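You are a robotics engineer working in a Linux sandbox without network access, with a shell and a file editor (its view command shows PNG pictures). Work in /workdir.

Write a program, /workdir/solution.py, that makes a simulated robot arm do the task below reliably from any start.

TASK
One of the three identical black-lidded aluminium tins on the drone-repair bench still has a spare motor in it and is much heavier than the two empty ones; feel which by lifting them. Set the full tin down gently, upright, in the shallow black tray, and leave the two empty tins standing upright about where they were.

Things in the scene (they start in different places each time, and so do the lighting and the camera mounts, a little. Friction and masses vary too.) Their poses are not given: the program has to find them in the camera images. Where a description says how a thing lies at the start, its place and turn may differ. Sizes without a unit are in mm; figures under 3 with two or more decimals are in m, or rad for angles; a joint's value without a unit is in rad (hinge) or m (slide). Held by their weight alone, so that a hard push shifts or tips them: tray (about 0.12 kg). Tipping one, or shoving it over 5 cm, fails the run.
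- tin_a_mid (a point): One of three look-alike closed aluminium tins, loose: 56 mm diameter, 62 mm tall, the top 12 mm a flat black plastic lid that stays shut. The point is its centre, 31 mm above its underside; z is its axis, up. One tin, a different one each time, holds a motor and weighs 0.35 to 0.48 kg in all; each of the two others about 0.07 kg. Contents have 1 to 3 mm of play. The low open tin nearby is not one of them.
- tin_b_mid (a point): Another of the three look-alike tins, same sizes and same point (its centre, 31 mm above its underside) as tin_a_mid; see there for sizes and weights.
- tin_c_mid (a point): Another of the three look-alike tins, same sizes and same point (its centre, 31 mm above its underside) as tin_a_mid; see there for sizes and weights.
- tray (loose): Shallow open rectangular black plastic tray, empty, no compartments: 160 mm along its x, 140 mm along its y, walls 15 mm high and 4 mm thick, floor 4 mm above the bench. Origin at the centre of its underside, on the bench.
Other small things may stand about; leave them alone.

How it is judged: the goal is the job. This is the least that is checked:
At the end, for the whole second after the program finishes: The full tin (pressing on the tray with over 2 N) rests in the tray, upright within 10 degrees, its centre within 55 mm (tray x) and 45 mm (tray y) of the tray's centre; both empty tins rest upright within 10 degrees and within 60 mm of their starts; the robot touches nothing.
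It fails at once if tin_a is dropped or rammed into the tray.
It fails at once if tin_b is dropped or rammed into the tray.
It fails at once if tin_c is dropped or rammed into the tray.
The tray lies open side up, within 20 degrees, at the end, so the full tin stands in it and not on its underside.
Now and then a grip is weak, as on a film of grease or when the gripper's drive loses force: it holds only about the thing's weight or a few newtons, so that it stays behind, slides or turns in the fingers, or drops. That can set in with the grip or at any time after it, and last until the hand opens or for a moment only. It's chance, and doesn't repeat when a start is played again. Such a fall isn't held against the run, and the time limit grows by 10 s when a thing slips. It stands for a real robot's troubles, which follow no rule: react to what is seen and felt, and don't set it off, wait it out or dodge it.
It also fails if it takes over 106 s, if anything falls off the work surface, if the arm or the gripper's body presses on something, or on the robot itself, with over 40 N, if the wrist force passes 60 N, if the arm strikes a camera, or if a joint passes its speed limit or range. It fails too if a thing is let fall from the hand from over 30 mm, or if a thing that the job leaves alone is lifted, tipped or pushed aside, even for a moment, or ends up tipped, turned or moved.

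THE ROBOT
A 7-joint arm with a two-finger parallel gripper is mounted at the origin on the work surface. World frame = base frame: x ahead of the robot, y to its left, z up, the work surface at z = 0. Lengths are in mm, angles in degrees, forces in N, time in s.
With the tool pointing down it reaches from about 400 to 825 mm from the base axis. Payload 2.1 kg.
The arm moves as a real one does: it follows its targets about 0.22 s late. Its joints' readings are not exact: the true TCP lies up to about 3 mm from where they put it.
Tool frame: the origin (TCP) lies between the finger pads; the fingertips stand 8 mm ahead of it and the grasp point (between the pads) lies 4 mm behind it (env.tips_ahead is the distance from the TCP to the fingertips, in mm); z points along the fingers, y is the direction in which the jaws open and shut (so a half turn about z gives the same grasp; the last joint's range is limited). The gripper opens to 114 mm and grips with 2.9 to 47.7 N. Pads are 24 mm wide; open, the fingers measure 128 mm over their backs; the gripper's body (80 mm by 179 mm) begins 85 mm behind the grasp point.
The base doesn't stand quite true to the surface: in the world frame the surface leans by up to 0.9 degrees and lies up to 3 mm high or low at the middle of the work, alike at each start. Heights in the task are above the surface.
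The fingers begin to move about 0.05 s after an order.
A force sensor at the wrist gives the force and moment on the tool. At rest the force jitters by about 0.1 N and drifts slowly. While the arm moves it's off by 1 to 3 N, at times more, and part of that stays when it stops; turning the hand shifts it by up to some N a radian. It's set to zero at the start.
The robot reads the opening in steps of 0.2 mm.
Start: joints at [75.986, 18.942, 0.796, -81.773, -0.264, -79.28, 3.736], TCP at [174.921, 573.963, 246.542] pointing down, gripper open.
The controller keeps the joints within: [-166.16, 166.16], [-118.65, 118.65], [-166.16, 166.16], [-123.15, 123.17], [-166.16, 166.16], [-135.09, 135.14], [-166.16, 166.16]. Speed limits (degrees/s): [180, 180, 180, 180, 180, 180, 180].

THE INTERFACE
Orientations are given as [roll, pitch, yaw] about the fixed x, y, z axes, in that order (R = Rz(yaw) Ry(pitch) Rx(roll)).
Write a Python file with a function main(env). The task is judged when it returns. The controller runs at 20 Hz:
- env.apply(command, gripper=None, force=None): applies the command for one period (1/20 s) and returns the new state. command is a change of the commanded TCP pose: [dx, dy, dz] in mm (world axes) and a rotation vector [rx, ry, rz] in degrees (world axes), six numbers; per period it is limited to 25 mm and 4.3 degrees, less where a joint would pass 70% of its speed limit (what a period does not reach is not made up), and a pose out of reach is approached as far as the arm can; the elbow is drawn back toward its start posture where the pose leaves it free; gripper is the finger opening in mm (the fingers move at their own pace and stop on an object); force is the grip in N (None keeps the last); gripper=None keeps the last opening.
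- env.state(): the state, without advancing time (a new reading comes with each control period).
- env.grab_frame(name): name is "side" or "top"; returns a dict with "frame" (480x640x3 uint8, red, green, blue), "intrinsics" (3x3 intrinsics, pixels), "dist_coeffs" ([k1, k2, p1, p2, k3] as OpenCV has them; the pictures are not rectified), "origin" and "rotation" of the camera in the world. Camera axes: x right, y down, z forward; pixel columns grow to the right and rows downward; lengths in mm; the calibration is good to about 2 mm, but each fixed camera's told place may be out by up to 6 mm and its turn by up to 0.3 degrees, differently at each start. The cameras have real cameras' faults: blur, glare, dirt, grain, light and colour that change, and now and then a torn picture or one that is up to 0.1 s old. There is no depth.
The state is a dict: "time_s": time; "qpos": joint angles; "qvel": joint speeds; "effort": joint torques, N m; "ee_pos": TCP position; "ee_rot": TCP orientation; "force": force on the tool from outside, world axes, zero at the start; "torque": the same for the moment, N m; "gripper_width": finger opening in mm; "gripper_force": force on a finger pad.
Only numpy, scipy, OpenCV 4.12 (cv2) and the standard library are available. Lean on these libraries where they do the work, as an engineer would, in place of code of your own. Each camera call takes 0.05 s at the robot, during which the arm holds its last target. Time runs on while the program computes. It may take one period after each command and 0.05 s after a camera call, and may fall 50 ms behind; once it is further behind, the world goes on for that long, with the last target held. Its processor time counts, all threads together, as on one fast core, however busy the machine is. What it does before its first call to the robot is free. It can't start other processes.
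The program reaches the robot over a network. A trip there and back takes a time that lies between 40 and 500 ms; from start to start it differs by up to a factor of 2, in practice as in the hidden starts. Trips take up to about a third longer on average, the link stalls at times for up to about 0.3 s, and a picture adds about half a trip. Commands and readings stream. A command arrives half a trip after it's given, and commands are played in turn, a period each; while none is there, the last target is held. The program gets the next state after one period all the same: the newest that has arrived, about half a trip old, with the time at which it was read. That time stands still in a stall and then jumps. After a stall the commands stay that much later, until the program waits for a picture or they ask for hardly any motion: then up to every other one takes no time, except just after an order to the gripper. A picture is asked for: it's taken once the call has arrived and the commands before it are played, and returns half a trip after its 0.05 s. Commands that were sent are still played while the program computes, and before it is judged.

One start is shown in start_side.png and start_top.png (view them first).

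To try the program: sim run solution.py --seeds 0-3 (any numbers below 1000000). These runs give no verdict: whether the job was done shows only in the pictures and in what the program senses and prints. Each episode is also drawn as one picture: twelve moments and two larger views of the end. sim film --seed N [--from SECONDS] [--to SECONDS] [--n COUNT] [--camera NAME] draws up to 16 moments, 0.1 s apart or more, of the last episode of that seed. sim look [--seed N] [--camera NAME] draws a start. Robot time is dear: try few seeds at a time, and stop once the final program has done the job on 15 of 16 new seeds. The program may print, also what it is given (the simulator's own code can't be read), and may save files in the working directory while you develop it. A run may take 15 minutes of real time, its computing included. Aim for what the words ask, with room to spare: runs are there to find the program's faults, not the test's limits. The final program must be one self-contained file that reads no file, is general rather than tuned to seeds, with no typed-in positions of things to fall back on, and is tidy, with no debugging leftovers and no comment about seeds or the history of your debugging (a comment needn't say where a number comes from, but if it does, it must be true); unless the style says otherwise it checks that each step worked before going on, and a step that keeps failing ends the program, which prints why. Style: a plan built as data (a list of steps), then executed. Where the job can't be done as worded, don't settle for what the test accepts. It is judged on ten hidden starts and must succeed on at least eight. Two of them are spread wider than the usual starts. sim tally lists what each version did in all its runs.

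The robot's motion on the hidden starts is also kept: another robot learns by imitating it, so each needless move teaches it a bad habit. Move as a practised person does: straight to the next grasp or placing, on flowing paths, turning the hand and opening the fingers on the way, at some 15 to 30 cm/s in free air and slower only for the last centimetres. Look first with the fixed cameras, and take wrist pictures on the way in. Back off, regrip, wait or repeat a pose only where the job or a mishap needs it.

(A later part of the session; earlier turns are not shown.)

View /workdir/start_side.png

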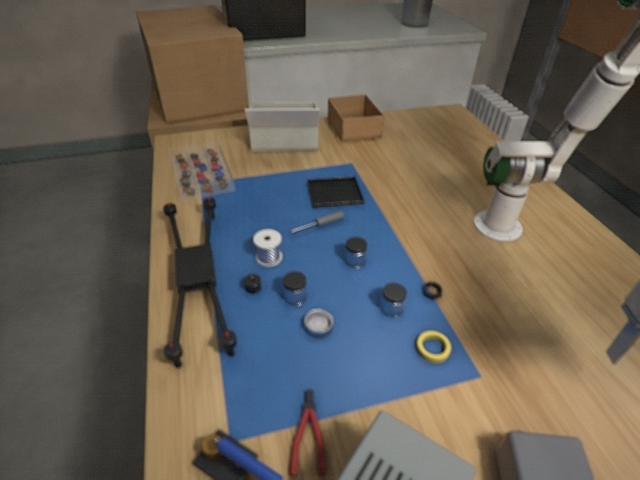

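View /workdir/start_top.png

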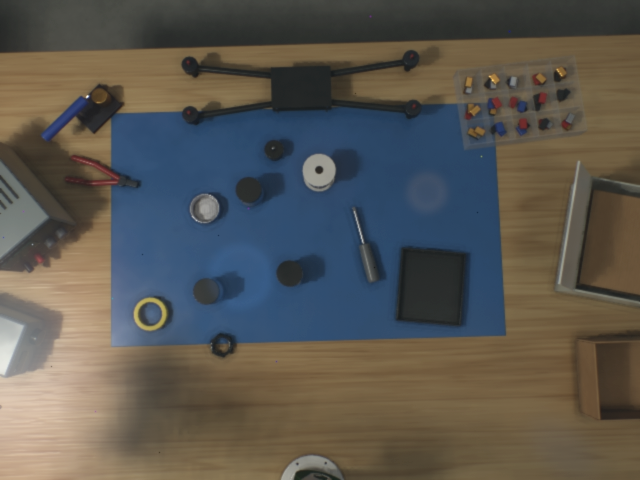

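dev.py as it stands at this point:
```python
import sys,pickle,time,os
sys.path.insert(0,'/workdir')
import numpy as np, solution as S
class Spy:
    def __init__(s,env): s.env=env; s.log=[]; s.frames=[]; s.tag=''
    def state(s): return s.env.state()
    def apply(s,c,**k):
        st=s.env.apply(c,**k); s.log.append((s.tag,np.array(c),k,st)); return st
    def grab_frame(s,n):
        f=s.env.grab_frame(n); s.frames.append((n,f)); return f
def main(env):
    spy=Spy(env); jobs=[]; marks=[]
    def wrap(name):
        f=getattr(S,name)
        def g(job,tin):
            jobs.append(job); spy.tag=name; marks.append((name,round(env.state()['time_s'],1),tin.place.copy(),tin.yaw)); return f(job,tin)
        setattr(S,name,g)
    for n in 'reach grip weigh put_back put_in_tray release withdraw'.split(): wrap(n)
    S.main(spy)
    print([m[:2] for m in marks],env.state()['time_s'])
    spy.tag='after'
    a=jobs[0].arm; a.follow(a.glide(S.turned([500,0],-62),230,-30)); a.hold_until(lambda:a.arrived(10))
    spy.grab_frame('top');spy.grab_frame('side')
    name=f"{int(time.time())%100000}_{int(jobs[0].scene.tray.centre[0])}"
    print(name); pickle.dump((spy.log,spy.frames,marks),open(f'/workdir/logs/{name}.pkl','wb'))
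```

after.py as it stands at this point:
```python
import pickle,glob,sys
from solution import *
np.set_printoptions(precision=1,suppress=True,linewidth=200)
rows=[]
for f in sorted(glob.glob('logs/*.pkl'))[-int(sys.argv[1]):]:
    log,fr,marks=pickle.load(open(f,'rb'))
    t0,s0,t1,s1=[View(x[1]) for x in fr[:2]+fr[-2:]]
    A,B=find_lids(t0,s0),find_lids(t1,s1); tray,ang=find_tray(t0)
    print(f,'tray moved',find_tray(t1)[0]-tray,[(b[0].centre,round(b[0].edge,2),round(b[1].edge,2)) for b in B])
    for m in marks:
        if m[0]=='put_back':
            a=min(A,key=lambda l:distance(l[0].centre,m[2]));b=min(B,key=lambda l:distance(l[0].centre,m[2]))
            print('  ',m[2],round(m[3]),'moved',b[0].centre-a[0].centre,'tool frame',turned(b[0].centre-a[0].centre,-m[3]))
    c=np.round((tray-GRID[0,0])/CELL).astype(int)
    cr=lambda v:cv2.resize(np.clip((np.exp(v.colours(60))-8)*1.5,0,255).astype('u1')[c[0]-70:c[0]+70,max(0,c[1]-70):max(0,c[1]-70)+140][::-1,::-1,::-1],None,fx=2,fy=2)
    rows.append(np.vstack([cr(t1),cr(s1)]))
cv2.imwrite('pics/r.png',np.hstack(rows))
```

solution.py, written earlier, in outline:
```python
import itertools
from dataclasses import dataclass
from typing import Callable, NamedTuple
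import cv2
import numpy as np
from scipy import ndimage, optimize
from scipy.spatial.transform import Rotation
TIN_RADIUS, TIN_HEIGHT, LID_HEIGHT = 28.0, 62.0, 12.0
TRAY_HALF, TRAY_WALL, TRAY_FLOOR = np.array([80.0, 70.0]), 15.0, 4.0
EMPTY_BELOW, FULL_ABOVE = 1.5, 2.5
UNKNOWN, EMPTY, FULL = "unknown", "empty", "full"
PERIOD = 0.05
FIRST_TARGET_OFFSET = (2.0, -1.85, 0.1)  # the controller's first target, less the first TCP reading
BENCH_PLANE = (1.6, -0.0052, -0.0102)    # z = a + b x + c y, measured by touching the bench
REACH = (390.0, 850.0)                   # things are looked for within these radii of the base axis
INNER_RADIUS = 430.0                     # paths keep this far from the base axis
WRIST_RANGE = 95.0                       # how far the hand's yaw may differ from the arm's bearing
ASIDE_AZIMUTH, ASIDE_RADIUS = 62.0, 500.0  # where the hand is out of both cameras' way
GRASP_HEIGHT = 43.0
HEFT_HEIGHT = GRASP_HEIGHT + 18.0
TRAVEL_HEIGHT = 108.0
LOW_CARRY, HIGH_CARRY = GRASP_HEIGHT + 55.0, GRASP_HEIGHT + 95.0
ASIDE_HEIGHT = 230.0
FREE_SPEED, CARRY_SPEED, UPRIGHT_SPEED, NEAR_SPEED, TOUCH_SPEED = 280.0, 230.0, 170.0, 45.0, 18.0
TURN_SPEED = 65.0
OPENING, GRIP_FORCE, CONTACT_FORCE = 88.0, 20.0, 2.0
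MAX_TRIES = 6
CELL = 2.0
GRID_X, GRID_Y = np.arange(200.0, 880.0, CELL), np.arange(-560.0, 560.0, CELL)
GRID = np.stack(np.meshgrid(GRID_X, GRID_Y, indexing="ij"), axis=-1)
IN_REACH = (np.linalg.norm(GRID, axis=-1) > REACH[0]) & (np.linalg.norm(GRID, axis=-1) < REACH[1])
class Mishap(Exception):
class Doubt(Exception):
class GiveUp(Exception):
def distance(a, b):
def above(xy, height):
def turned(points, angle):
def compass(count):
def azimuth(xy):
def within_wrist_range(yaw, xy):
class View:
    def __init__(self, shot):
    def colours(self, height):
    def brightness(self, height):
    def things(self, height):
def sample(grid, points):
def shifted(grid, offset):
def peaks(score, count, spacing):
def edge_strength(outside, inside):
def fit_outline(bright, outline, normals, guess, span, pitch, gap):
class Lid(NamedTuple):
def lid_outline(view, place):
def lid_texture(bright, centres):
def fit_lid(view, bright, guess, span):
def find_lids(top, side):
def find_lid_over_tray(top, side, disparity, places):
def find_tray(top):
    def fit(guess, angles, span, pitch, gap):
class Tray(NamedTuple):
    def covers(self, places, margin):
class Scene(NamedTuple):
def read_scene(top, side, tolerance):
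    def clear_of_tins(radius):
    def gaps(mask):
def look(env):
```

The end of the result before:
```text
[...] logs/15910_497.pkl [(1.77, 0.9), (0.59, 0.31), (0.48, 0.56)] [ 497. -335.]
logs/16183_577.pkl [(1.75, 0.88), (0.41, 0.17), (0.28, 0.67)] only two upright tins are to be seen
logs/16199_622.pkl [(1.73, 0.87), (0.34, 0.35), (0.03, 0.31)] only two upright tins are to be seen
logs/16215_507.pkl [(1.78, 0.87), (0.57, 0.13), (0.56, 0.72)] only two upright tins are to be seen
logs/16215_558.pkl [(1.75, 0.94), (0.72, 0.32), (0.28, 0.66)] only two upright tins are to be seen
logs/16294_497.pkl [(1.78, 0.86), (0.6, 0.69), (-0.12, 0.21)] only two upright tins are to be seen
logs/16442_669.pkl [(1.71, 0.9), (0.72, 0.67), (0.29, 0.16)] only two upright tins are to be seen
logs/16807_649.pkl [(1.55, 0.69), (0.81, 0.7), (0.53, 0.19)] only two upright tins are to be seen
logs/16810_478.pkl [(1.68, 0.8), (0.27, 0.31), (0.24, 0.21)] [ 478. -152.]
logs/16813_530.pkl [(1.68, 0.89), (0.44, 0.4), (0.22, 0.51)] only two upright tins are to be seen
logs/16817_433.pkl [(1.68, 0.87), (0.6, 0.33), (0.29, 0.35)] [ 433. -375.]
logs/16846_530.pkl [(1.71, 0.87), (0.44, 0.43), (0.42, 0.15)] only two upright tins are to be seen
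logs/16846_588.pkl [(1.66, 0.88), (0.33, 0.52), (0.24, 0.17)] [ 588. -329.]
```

```bash
cd /workdir; sim run solution.py --seeds 100-107 | tee run1.txt
cat > ends.py <<'E'
import re,sys,cv2,numpy as np
ims=[]
for s,f in re.findall(r'seed (\d+) drawn, picture: (\S+)',open(sys.argv[1]).read()):
    im=cv2.imread(f); a=im[760:1060,60:520]; b=im[790:1090,740:1080]
    im=cv2.resize(np.hstack([a,b]),None,fx=1.3,fy=1.3,interpolation=cv2.INTER_CUBIC); cv2.putText(im,s,(5,25),0,.9,(0,255,255),2); ims.append(im)
cv2.imwrite('pics/ends.png',np.vstack([np.hstack(ims[i:i+2]) for i in range(0,len(ims),2)]))
E
python ends.py run1.txt
```

View /workdir/pics/ends.png

```text
seed 100: ran (17.82 s, 0.17 s of it while the program computed)
  peaks (forces smoothed over 0.04 s; joint_speed as a share of its limit): {'wrist_N': 10.28, 'joint_speed': 0.19}
  printed:
    tin at (580, 244) weighs 0.7 N: empty
    tin at (442, 100) weighs 4.0 N: full
    done: the full tin stands in the tray
seed 101: ran (26.92 s, 0.24 s of it while the program computed)
  peaks (forces smoothed over 0.04 s; joint_speed as a share of its limit): {'wrist_N': 34.83, 'joint_speed': 0.34}
  printed:
    tin at (404, 242) weighs 0.5 N: unknown
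    weighing again: the grip was weak or the weight unclear
    looking again: the tin did not come up with the hand
    tin at (414, 239) weighs 0.6 N: empty
    tin at (586, 97) weighs 3.7 N: full
    done: the full tin stands in the tray
seed 102: ran (22.31 s, 0.12 s of it while the program computed)
  peaks (forces smoothed over 0.04 s; joint_speed as a share of its limit): {'wrist_N': 11.8, 'joint_speed': 0.23}
  printed:
    tin at (480, 57) weighs 0.9 N: empty
    tin at (676, 144) weighs 0.7 N: empty
    tin at (686, -31) weighs 3.1 N: full
    done: the full tin stands in the tray
seed 103: ran (22.02 s, 0.15 s of it while the program computed)
  peaks (forces smoothed over 0.04 s; joint_speed as a share of its limit): {'wrist_N': 11.0, 'joint_speed': 0.22}
  printed:
    tin at (490, 242) weighs 0.9 N: empty
    tin at (640, 139) weighs 0.5 N: empty
    tin at (430, 72) weighs 3.4 N: full
    done: the full tin stands in the tray
seed 104: ran (11.27 s, 0.14 s of it while the program computed)
  peaks (forces smoothed over 0.04 s; joint_speed as a share of its limit): {'wrist_N': 21.28, 'joint_speed': 0.19}
  printed:
    tin at (449, 206) weighs 3.8 N: full
    done: the full tin stands in the tray
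seed 105: ran (26.91 s, 0.13 s of it while the program computed)
  peaks (forces smoothed over 0.04 s; joint_speed as a share of its limit): {'wrist_N': 10.85, 'joint_speed': 0.21}
  printed:
    tin at (648, 247) weighs 0.7 N: empty
    tin at (642, 33) weighs 0.6 N: empty
    tin at (494, 63) weighs 0.1 N: unknown
    weighing again: the grip was weak or the weight unclear
    tin at (494, 63) weighs 4.1 N: full
    done: the full tin stands in the tray
seed 106: ran (21.77 s, 0.16 s of it while the program computed)
  peaks (forces smoothed over 0.04 s; joint_speed as a share of its limit): {'wrist_N': 7.59, 'joint_speed': 0.18}
  printed:
    tin at (617, 302) weighs 0.5 N: empty
    tin at (542, 139) weighs 0.6 N: empty
    tin at (450, 114) weighs 3.4 N: full
    done: the full tin stands in the tray
seed 107: ran (12.24 s, 0.1 s of it while the program computed)
  peaks (forces smoothed over 0.04 s; joint_speed as a share of its limit): {'wrist_N': 10.19, 'joint_speed': 0.15}
  printed:
    tin at (556, 216) weighs 4.4 N: full
    done: the full tin stands in the tray
seed 100 drawn, picture: /workdir/pics/film_55_100.png
seed 101 drawn, picture: /workdir/pics/film_55_101.png
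seed 102 drawn, picture: /workdir/pics/film_55_102.png
seed 103 drawn, picture: /workdir/pics/film_55_103.png
seed 104 drawn, picture: /workdir/pics/film_55_104.png
seed 105 drawn, picture: /workdir/pics/film_55_105.png
seed 106 drawn, picture: /workdir/pics/film_55_106.png
seed 107 drawn, picture: /workdir/pics/film_55_107.png
8 run
```

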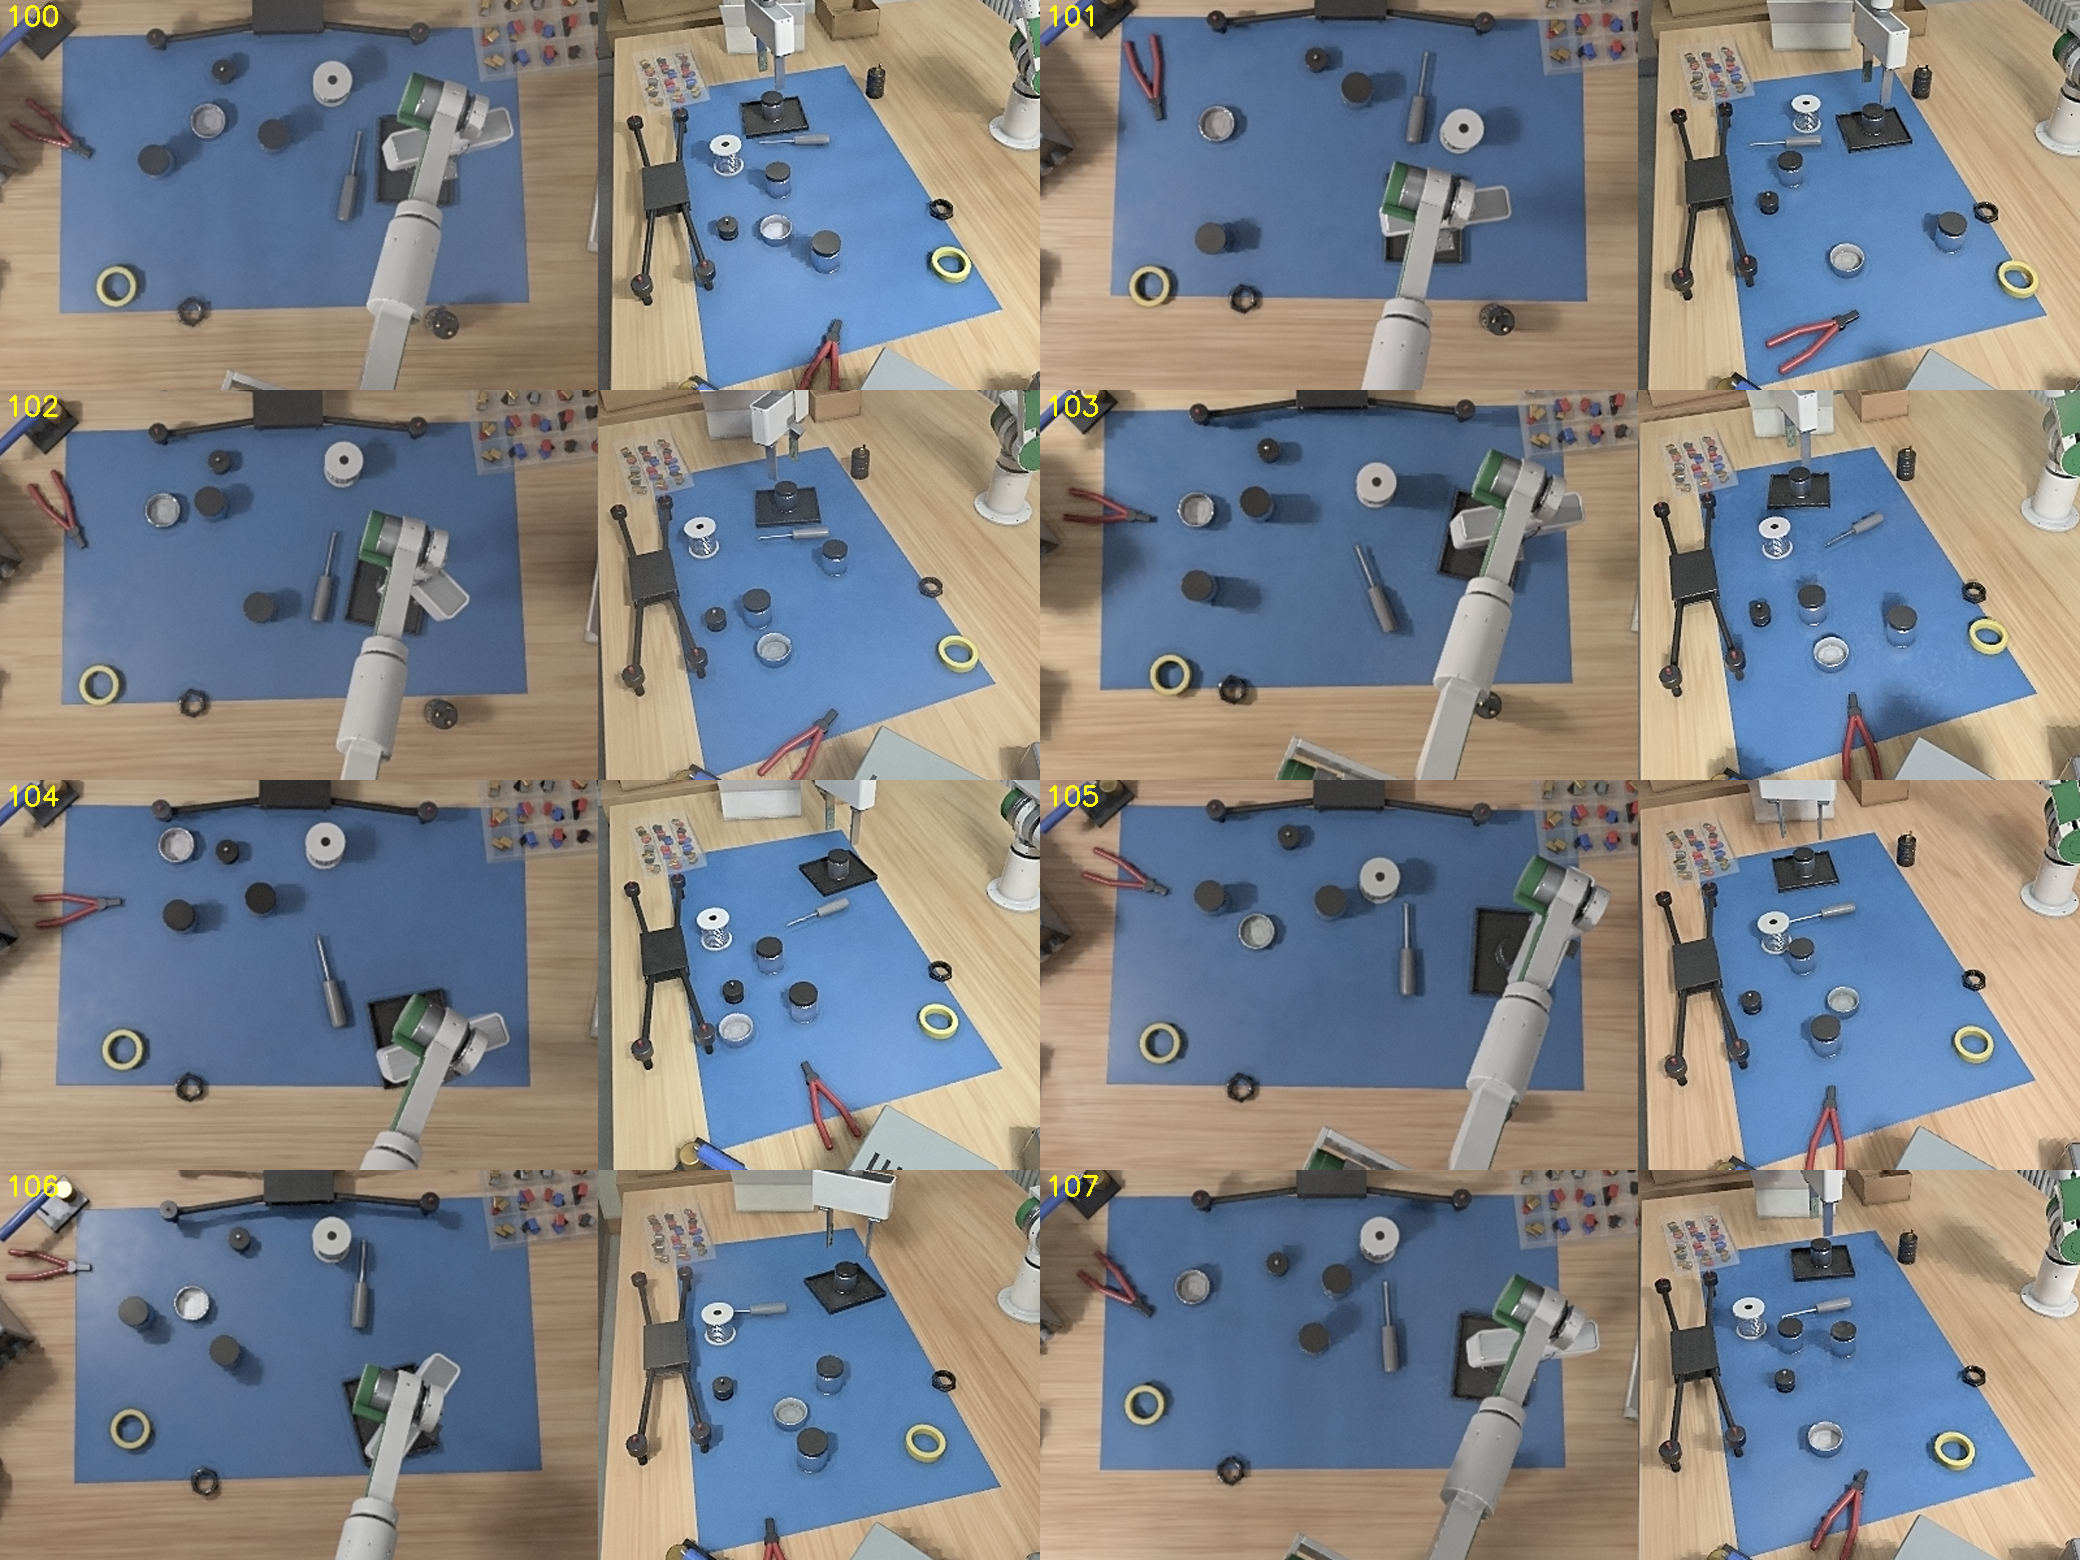

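```bash
cd /workdir; sim film --seed 101 --from 3.0 --to 8.4 --n 16 --camera side; sim run dev.py --seeds 101; sim run dev.py --seeds 104;  python after.py 2; python - <<'E'
import pickle,numpy as np,glob
np.set_printoptions(precision=1,suppress=True,linewidth=200)
for f in sorted(glob.glob('logs/*'))[-2:]:
  log,fr,marks=pickle.load(open(f,'rb')); print(f)
  big=[s['time_s'] for t,c,k,s in log if np.linalg.norm(s['force'])>9]
  for t,c,k,s in log:
    if any(-.1<b-s['time_s']<.6 for b in big): print(t,round(s['time_s'],2),c[:3]*20,s['ee_pos'],s['force'],s['torque'].round(2)*10,round(s['gripper_width'],1),round(s['gripper_force'],1))
E
```

```text
picture: /workdir/pics/part_1_101.png
seed 101: ran (19.77 s, 0.12 s of it while the program computed)
  peaks (forces smoothed over 0.04 s; joint_speed as a share of its limit): {'wrist_N': 9.55, 'joint_speed': 0.17}
  printed:
    tin at (404, 242) weighs 0.7 N: empty
    tin at (586, 97) weighs 3.6 N: full
    done: the full tin stands in the tray
    [('reach', 0.6), ('grip', 3.3), ('weigh', 3.8), ('put_back', 4.8), ('release', 6.1), ('reach', 6.5), ('grip', 9.0), ('weigh', 9.7), ('put_in_tray', 10.6), ('release', 13.9), ('withdraw', 14.3)] 15.5417
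    17144_455
seed 101 drawn, picture: /workdir/pics/film_56_101.png
1 run
seed 104: ran (13.45 s, 0.1 s of it while the program computed)
  peaks (forces smoothed over 0.04 s; joint_speed as a share of its limit): {'wrist_N': 8.06, 'joint_speed': 0.19}
  printed:
    tin at (449, 206) weighs 3.7 N: full
    done: the full tin stands in the tray
    [('reach', 0.4), ('grip', 3.3), ('weigh', 3.8), ('put_in_tray', 4.6), ('release', 8.7), ('withdraw', 9.0)] 10.0833
    17182_390
seed 104 drawn, picture: /workdir/pics/film_57_104.png
1 run
logs/17144_455.pkl tray moved [ 0. -4.] [(array([406.5, 241. ]), np.float32(0.95), np.float32(0.88)), (array([686., -12.]), np.float32(0.99), np.float32(0.87))]
   [404.5 241.8] 11 moved [ 1.5 -5. ] tool frame [ 0.5 -5.2]
logs/17182_390.pkl tray moved [0. 0.] [(array([639.5,  62.5]), np.float32(1.0), np.float32(0.93)), (array([607. , 206.5]), np.float32(1.0), np.float32(0.94))]
logs/17144_455.pkl
put_back 5.84 [0. 0. 0.] [404.7 241.9  43.8] [ 1.   0.1 -0.9] [-0.2  0.   0.2] 55.3 20.0
put_back 5.89 [0. 0. 0.] [404.6 241.8  42.3] [ 1.  -0.1 -0.7] [-0.1 -0.   0.1] 55.3 20.0
put_back 5.94 [0. 0. 0.] [404.5 241.8  41.2] [ 0.4 -0.2 -0.3] [-0.2 -0.   0.1] 55.3 20.0
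put_back 5.99 [0. 0. 0.] [404.5 241.8  40.4] [ 0.5  0.  -0.9] [0.  0.1 0.1] 55.3 20.0
put_back 6.04 [0. 0. 0.] [404.5 241.7  40.1] [ 0.2 -0.   3.1] [0.3 0.6 0.1] 55.3 20.0
put_back 6.09 [0. 0. 0.] [404.7 241.8  40.1] [-0.2 -0.2  4. ] [-0.   1.1  0.1] 55.3 20.0
put_back 6.14 [0.  0.  9.7] [405.  241.9  40.1] [-0.1 -0.5  5.1] [-0.2  1.5  0.2] 55.3 20.0
release 6.19 [0. 0. 0.] [405.  241.9  40.1] [-0.3 -0.7  6.1] [-0.5  2.1  0.4] 55.3 20.0
release 6.24 [0. 0. 0.] [405.1 241.9  40.1] [-0.5 -0.6  7.3] [-0.7  2.4  0.3] 55.3 20.0
release 6.29 [0. 0. 0.] [405.1 242.   40. ] [-0.7 -0.9  7.9] [-1.   2.7  0.3] 55.3 20.0
release 6.34 [0. 0. 0.] [405.1 242.   40. ] [-0.6 -0.8  8.5] [-0.9  3.1  0.2] 55.3 20.0
release 6.39 [0. 0. 0.] [405.1 242.   40. ] [-1.  -0.8  9.2] [-1.   3.4  0.3] 55.3 20.0
release 6.44 [0. 0. 0.] [405.1 242.   40. ] [-1.2 -1.   9.7] [-1.   3.9  0.2] 55.3 20.0
release 6.49 [0. 0. 0.] [406.  242.7  39.1] [ 0.9 -0.4 -1. ] [-0.1 -0.   0. ] 58.3 0.0
release 6.54 [0. 0. 0.] [406.2 243.   38.9] [ 1.  -0.2  0.4] [-0.   0.1  0.2] 63.6 0.0
logs/17182_390.pkl
```

View /workdir/pics/part_1_101.png

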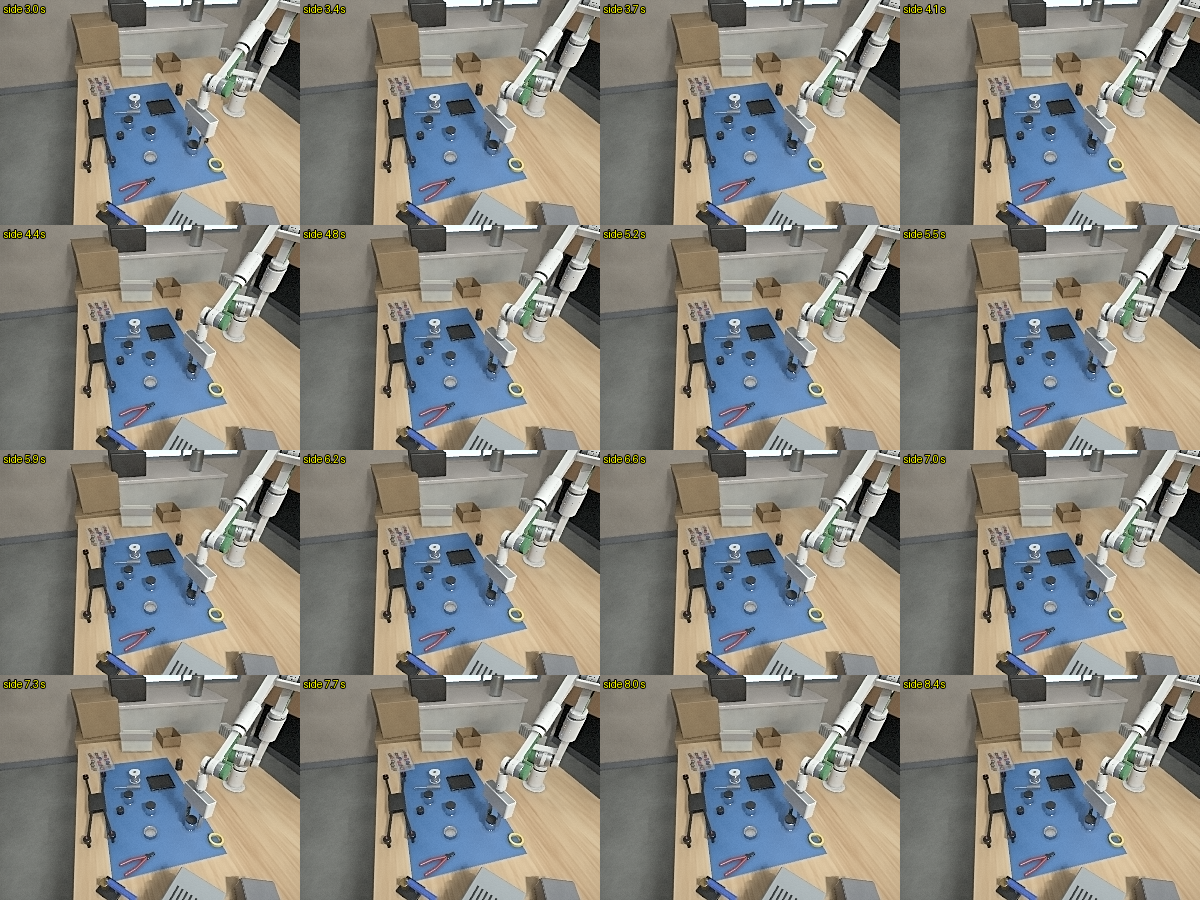

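```bash
cd /workdir; cat > bias.py <<'E'
import pickle,glob
from solution import *
np.set_printoptions(precision=1,suppress=True,linewidth=200)
rows=[]
for f in sorted(glob.glob('logs/*.pkl')):
    log,fr,marks=pickle.load(open(f,'rb'))
    t0,s0,t1,s1=[View(x[1]) for x in fr[:2]+fr[-2:]]
    A,B=find_lids(t0,s0),find_lids(t1,s1); d=np.median([b.centre-a.centre for a,b in A[:3]],0)
    T=np.array([s['time_s'] for *_,s in log]); F=np.array([s['force'] for *_,s in log]); M=np.array([s['torque'] for *_,s in log]); G=np.array([s['gripper_force'] for *_,s in log]);P=np.array([s['ee_pos'] for *_,s in log])
    seen=set()
    for i,m in enumerate(marks):
        if m[0]!='weigh' or tuple(m[2]) in seen or min(distance(a.centre+d/2,m[2]) for a,b in A)>1: continue
        seen.add(tuple(m[2]))
        if marks[i+1][0]=='put_in_tray':
            a=(T>marks[i-1][1]+.1)&(T<m[1])&(G<.5); b=(T>marks[i+1][1]-.1)&(T<marks[i+1][1]+.4)
            dF=F[b].mean(0)-F[a].mean(0); dM=M[b].mean(0)-M[a].mean(0)
            r=1000*np.array([-dM[1],dM[0]])/dF[2]; r=turned(r,-m[3])
            print(f,'heavy',m[2],round(m[3]),'disp',d,'tin-hand (tool)',r); rows.append((0,m[3],r[0],*d))
        else:
            a=min(A,key=lambda l:distance(l[0].centre,m[2]));b=min(B,key=lambda l:distance(l[0].centre,m[2]))
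            r=turned(a[0].centre-b[0].centre,-m[3])
            if abs(r).max()<15: print(f,'light',m[2],round(m[3]),'disp',d,'tin-hand (tool)',r); rows.append((1,m[3]+90,r[1],*d))
R=np.array(rows); u=np.c_[np.cos(np.radians(R[:,1])),np.sin(np.radians(R[:,1]))]
X=np.c_[u,u*R[:,3:]]; c=np.linalg.lstsq(X,R[:,2])[0]; print(np.round(c,2).tolist(),R[R[:,0]==0,2].std(),R[R[:,0]==1,2].std(),(X@c-R[:,2]).std())
E
python bias.py
```

```text
logs/15899_434.pkl light [379.2 218. ] 25 disp [-6.5 -3. ] tin-hand (tool) [-0.2 -0.5]
logs/15899_434.pkl heavy [539.8 176. ] 23 disp [-6.5 -3. ] tin-hand (tool) [-1.3  2.4]
logs/15901_613.pkl heavy [584.2 233.8] 32 disp [3.5 2.5] tin-hand (tool) [-9.3  0.4]
logs/15902_469.pkl light [360.  286.8] 19 disp [  2.  -11.5] tin-hand (tool) [-0.  -4.7]
logs/15902_469.pkl heavy [508.5 148.2] 16 disp [  2.  -11.5] tin-hand (tool) [ 1.2 -2.3]
logs/15910_497.pkl light [400.8 152.2] 16 disp [-1.5 -1.5] tin-hand (tool) [-0.1  3.2]
logs/15910_497.pkl heavy [518.2 157.2] 17 disp [-1.5 -1.5] tin-hand (tool) [2.6 1. ]
logs/16183_577.pkl heavy [474.   93.8] 26 disp [-1.  -3.5] tin-hand (tool) [-2.4  6. ]
logs/16199_622.pkl light [543.5 194.2] 5 disp [ 5.  -2.5] tin-hand (tool) [-1.4  1.6]
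logs/16199_622.pkl heavy [468.5  33.2] 4 disp [ 5.  -2.5] tin-hand (tool) [-0.1  0.8]
logs/16215_507.pkl light [425. 135.] 23 disp [ 2. -2.] tin-hand (tool) [-0.3  1.8]
logs/16215_507.pkl light [601.  112.5] 21 disp [ 2. -2.] tin-hand (tool) [-0.6  1.3]
logs/16215_507.pkl heavy [531.  -8.] 19 disp [ 2. -2.] tin-hand (tool) [0.2 5.9]
logs/16215_558.pkl light [457.  170.2] 10 disp [1.  2.5] tin-hand (tool) [-0.5  0.1]
logs/16215_558.pkl light [640.   82.2] 7 disp [1.  2.5] tin-hand (tool) [-0.6 -0.4]
logs/16294_497.pkl light [459.5 282.5] -13 disp [-6. -9.] tin-hand (tool) [-0.9  6. ]
logs/16294_497.pkl heavy [484.5  56. ] -13 disp [-6. -9.] tin-hand (tool) [-3.8 10.4]
logs/16442_669.pkl light [427.  225.5] 18 disp [-5.  3.] tin-hand (tool) [-3.6 -3. ]
logs/16442_669.pkl light [578.5 193. ] 18 disp [-5.  3.] tin-hand (tool) [-0.  -3.2]
logs/16442_669.pkl heavy [446.  55.] 17 disp [-5.  3.] tin-hand (tool) [-4.8 -4.2]
logs/16807_649.pkl light [535.5 192.8] -10 disp [-2.   2.5] tin-hand (tool) [-0.7 -1.7]
logs/16807_649.pkl heavy [596.5 123.2] -8 disp [-2.   2.5] tin-hand (tool) [-2.  2.]
logs/16810_478.pkl light [405.8 342.8] 35 disp [-3.5 -5.5] tin-hand (tool) [-0.6 -0.8]
logs/16810_478.pkl light [537.8 344.8] 33 disp [-3.5 -5.5] tin-hand (tool) [-0.1 -1.1]
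logs/16810_478.pkl heavy [509.2 142.8] 31 disp [-3.5 -5.5] tin-hand (tool) [ 1.  -5.6]
logs/16813_530.pkl light [523.8 226. ] 13 disp [-10.5  -9. ] tin-hand (tool) [-0.9  0.7]
logs/16813_530.pkl heavy [464.8  86. ] 10 disp [-10.5  -9. ] tin-hand (tool) [-1.1  2.5]
logs/16817_433.pkl heavy [336.8 298.8] 72 disp [10.5 -8.5] tin-hand (tool) [10.1  0.8]
logs/16846_530.pkl light [564.2 222.2] 16 disp [-3.5 -2.5] tin-hand (tool) [-1.5 -3.2]
logs/16846_530.pkl heavy [660.2  91.8] 13 disp [-3.5 -2.5] tin-hand (tool) [ 0.9 -2.7]
logs/16846_588.pkl heavy [516.8 291.8] 4 disp [ 3.5 -9.5] tin-hand (tool) [3.  2.2]
logs/17144_455.pkl light [404.5 241.8] 11 disp [-1.  -8.5] tin-hand (tool) [-0.5  5.2]
logs/17144_455.pkl heavy [586.   96.8] 9 disp [-1.  -8.5] tin-hand (tool) [2.6 0.2]
logs/17182_390.pkl heavy [448.8 206.5] 20 disp [ 0.5 -6. ] tin-hand (tool) [8.3 1.8]
[0.41, -0.88, 0.19, -0.44] 4.42200561959329 2.842291639788451 3.3422059823190327
```

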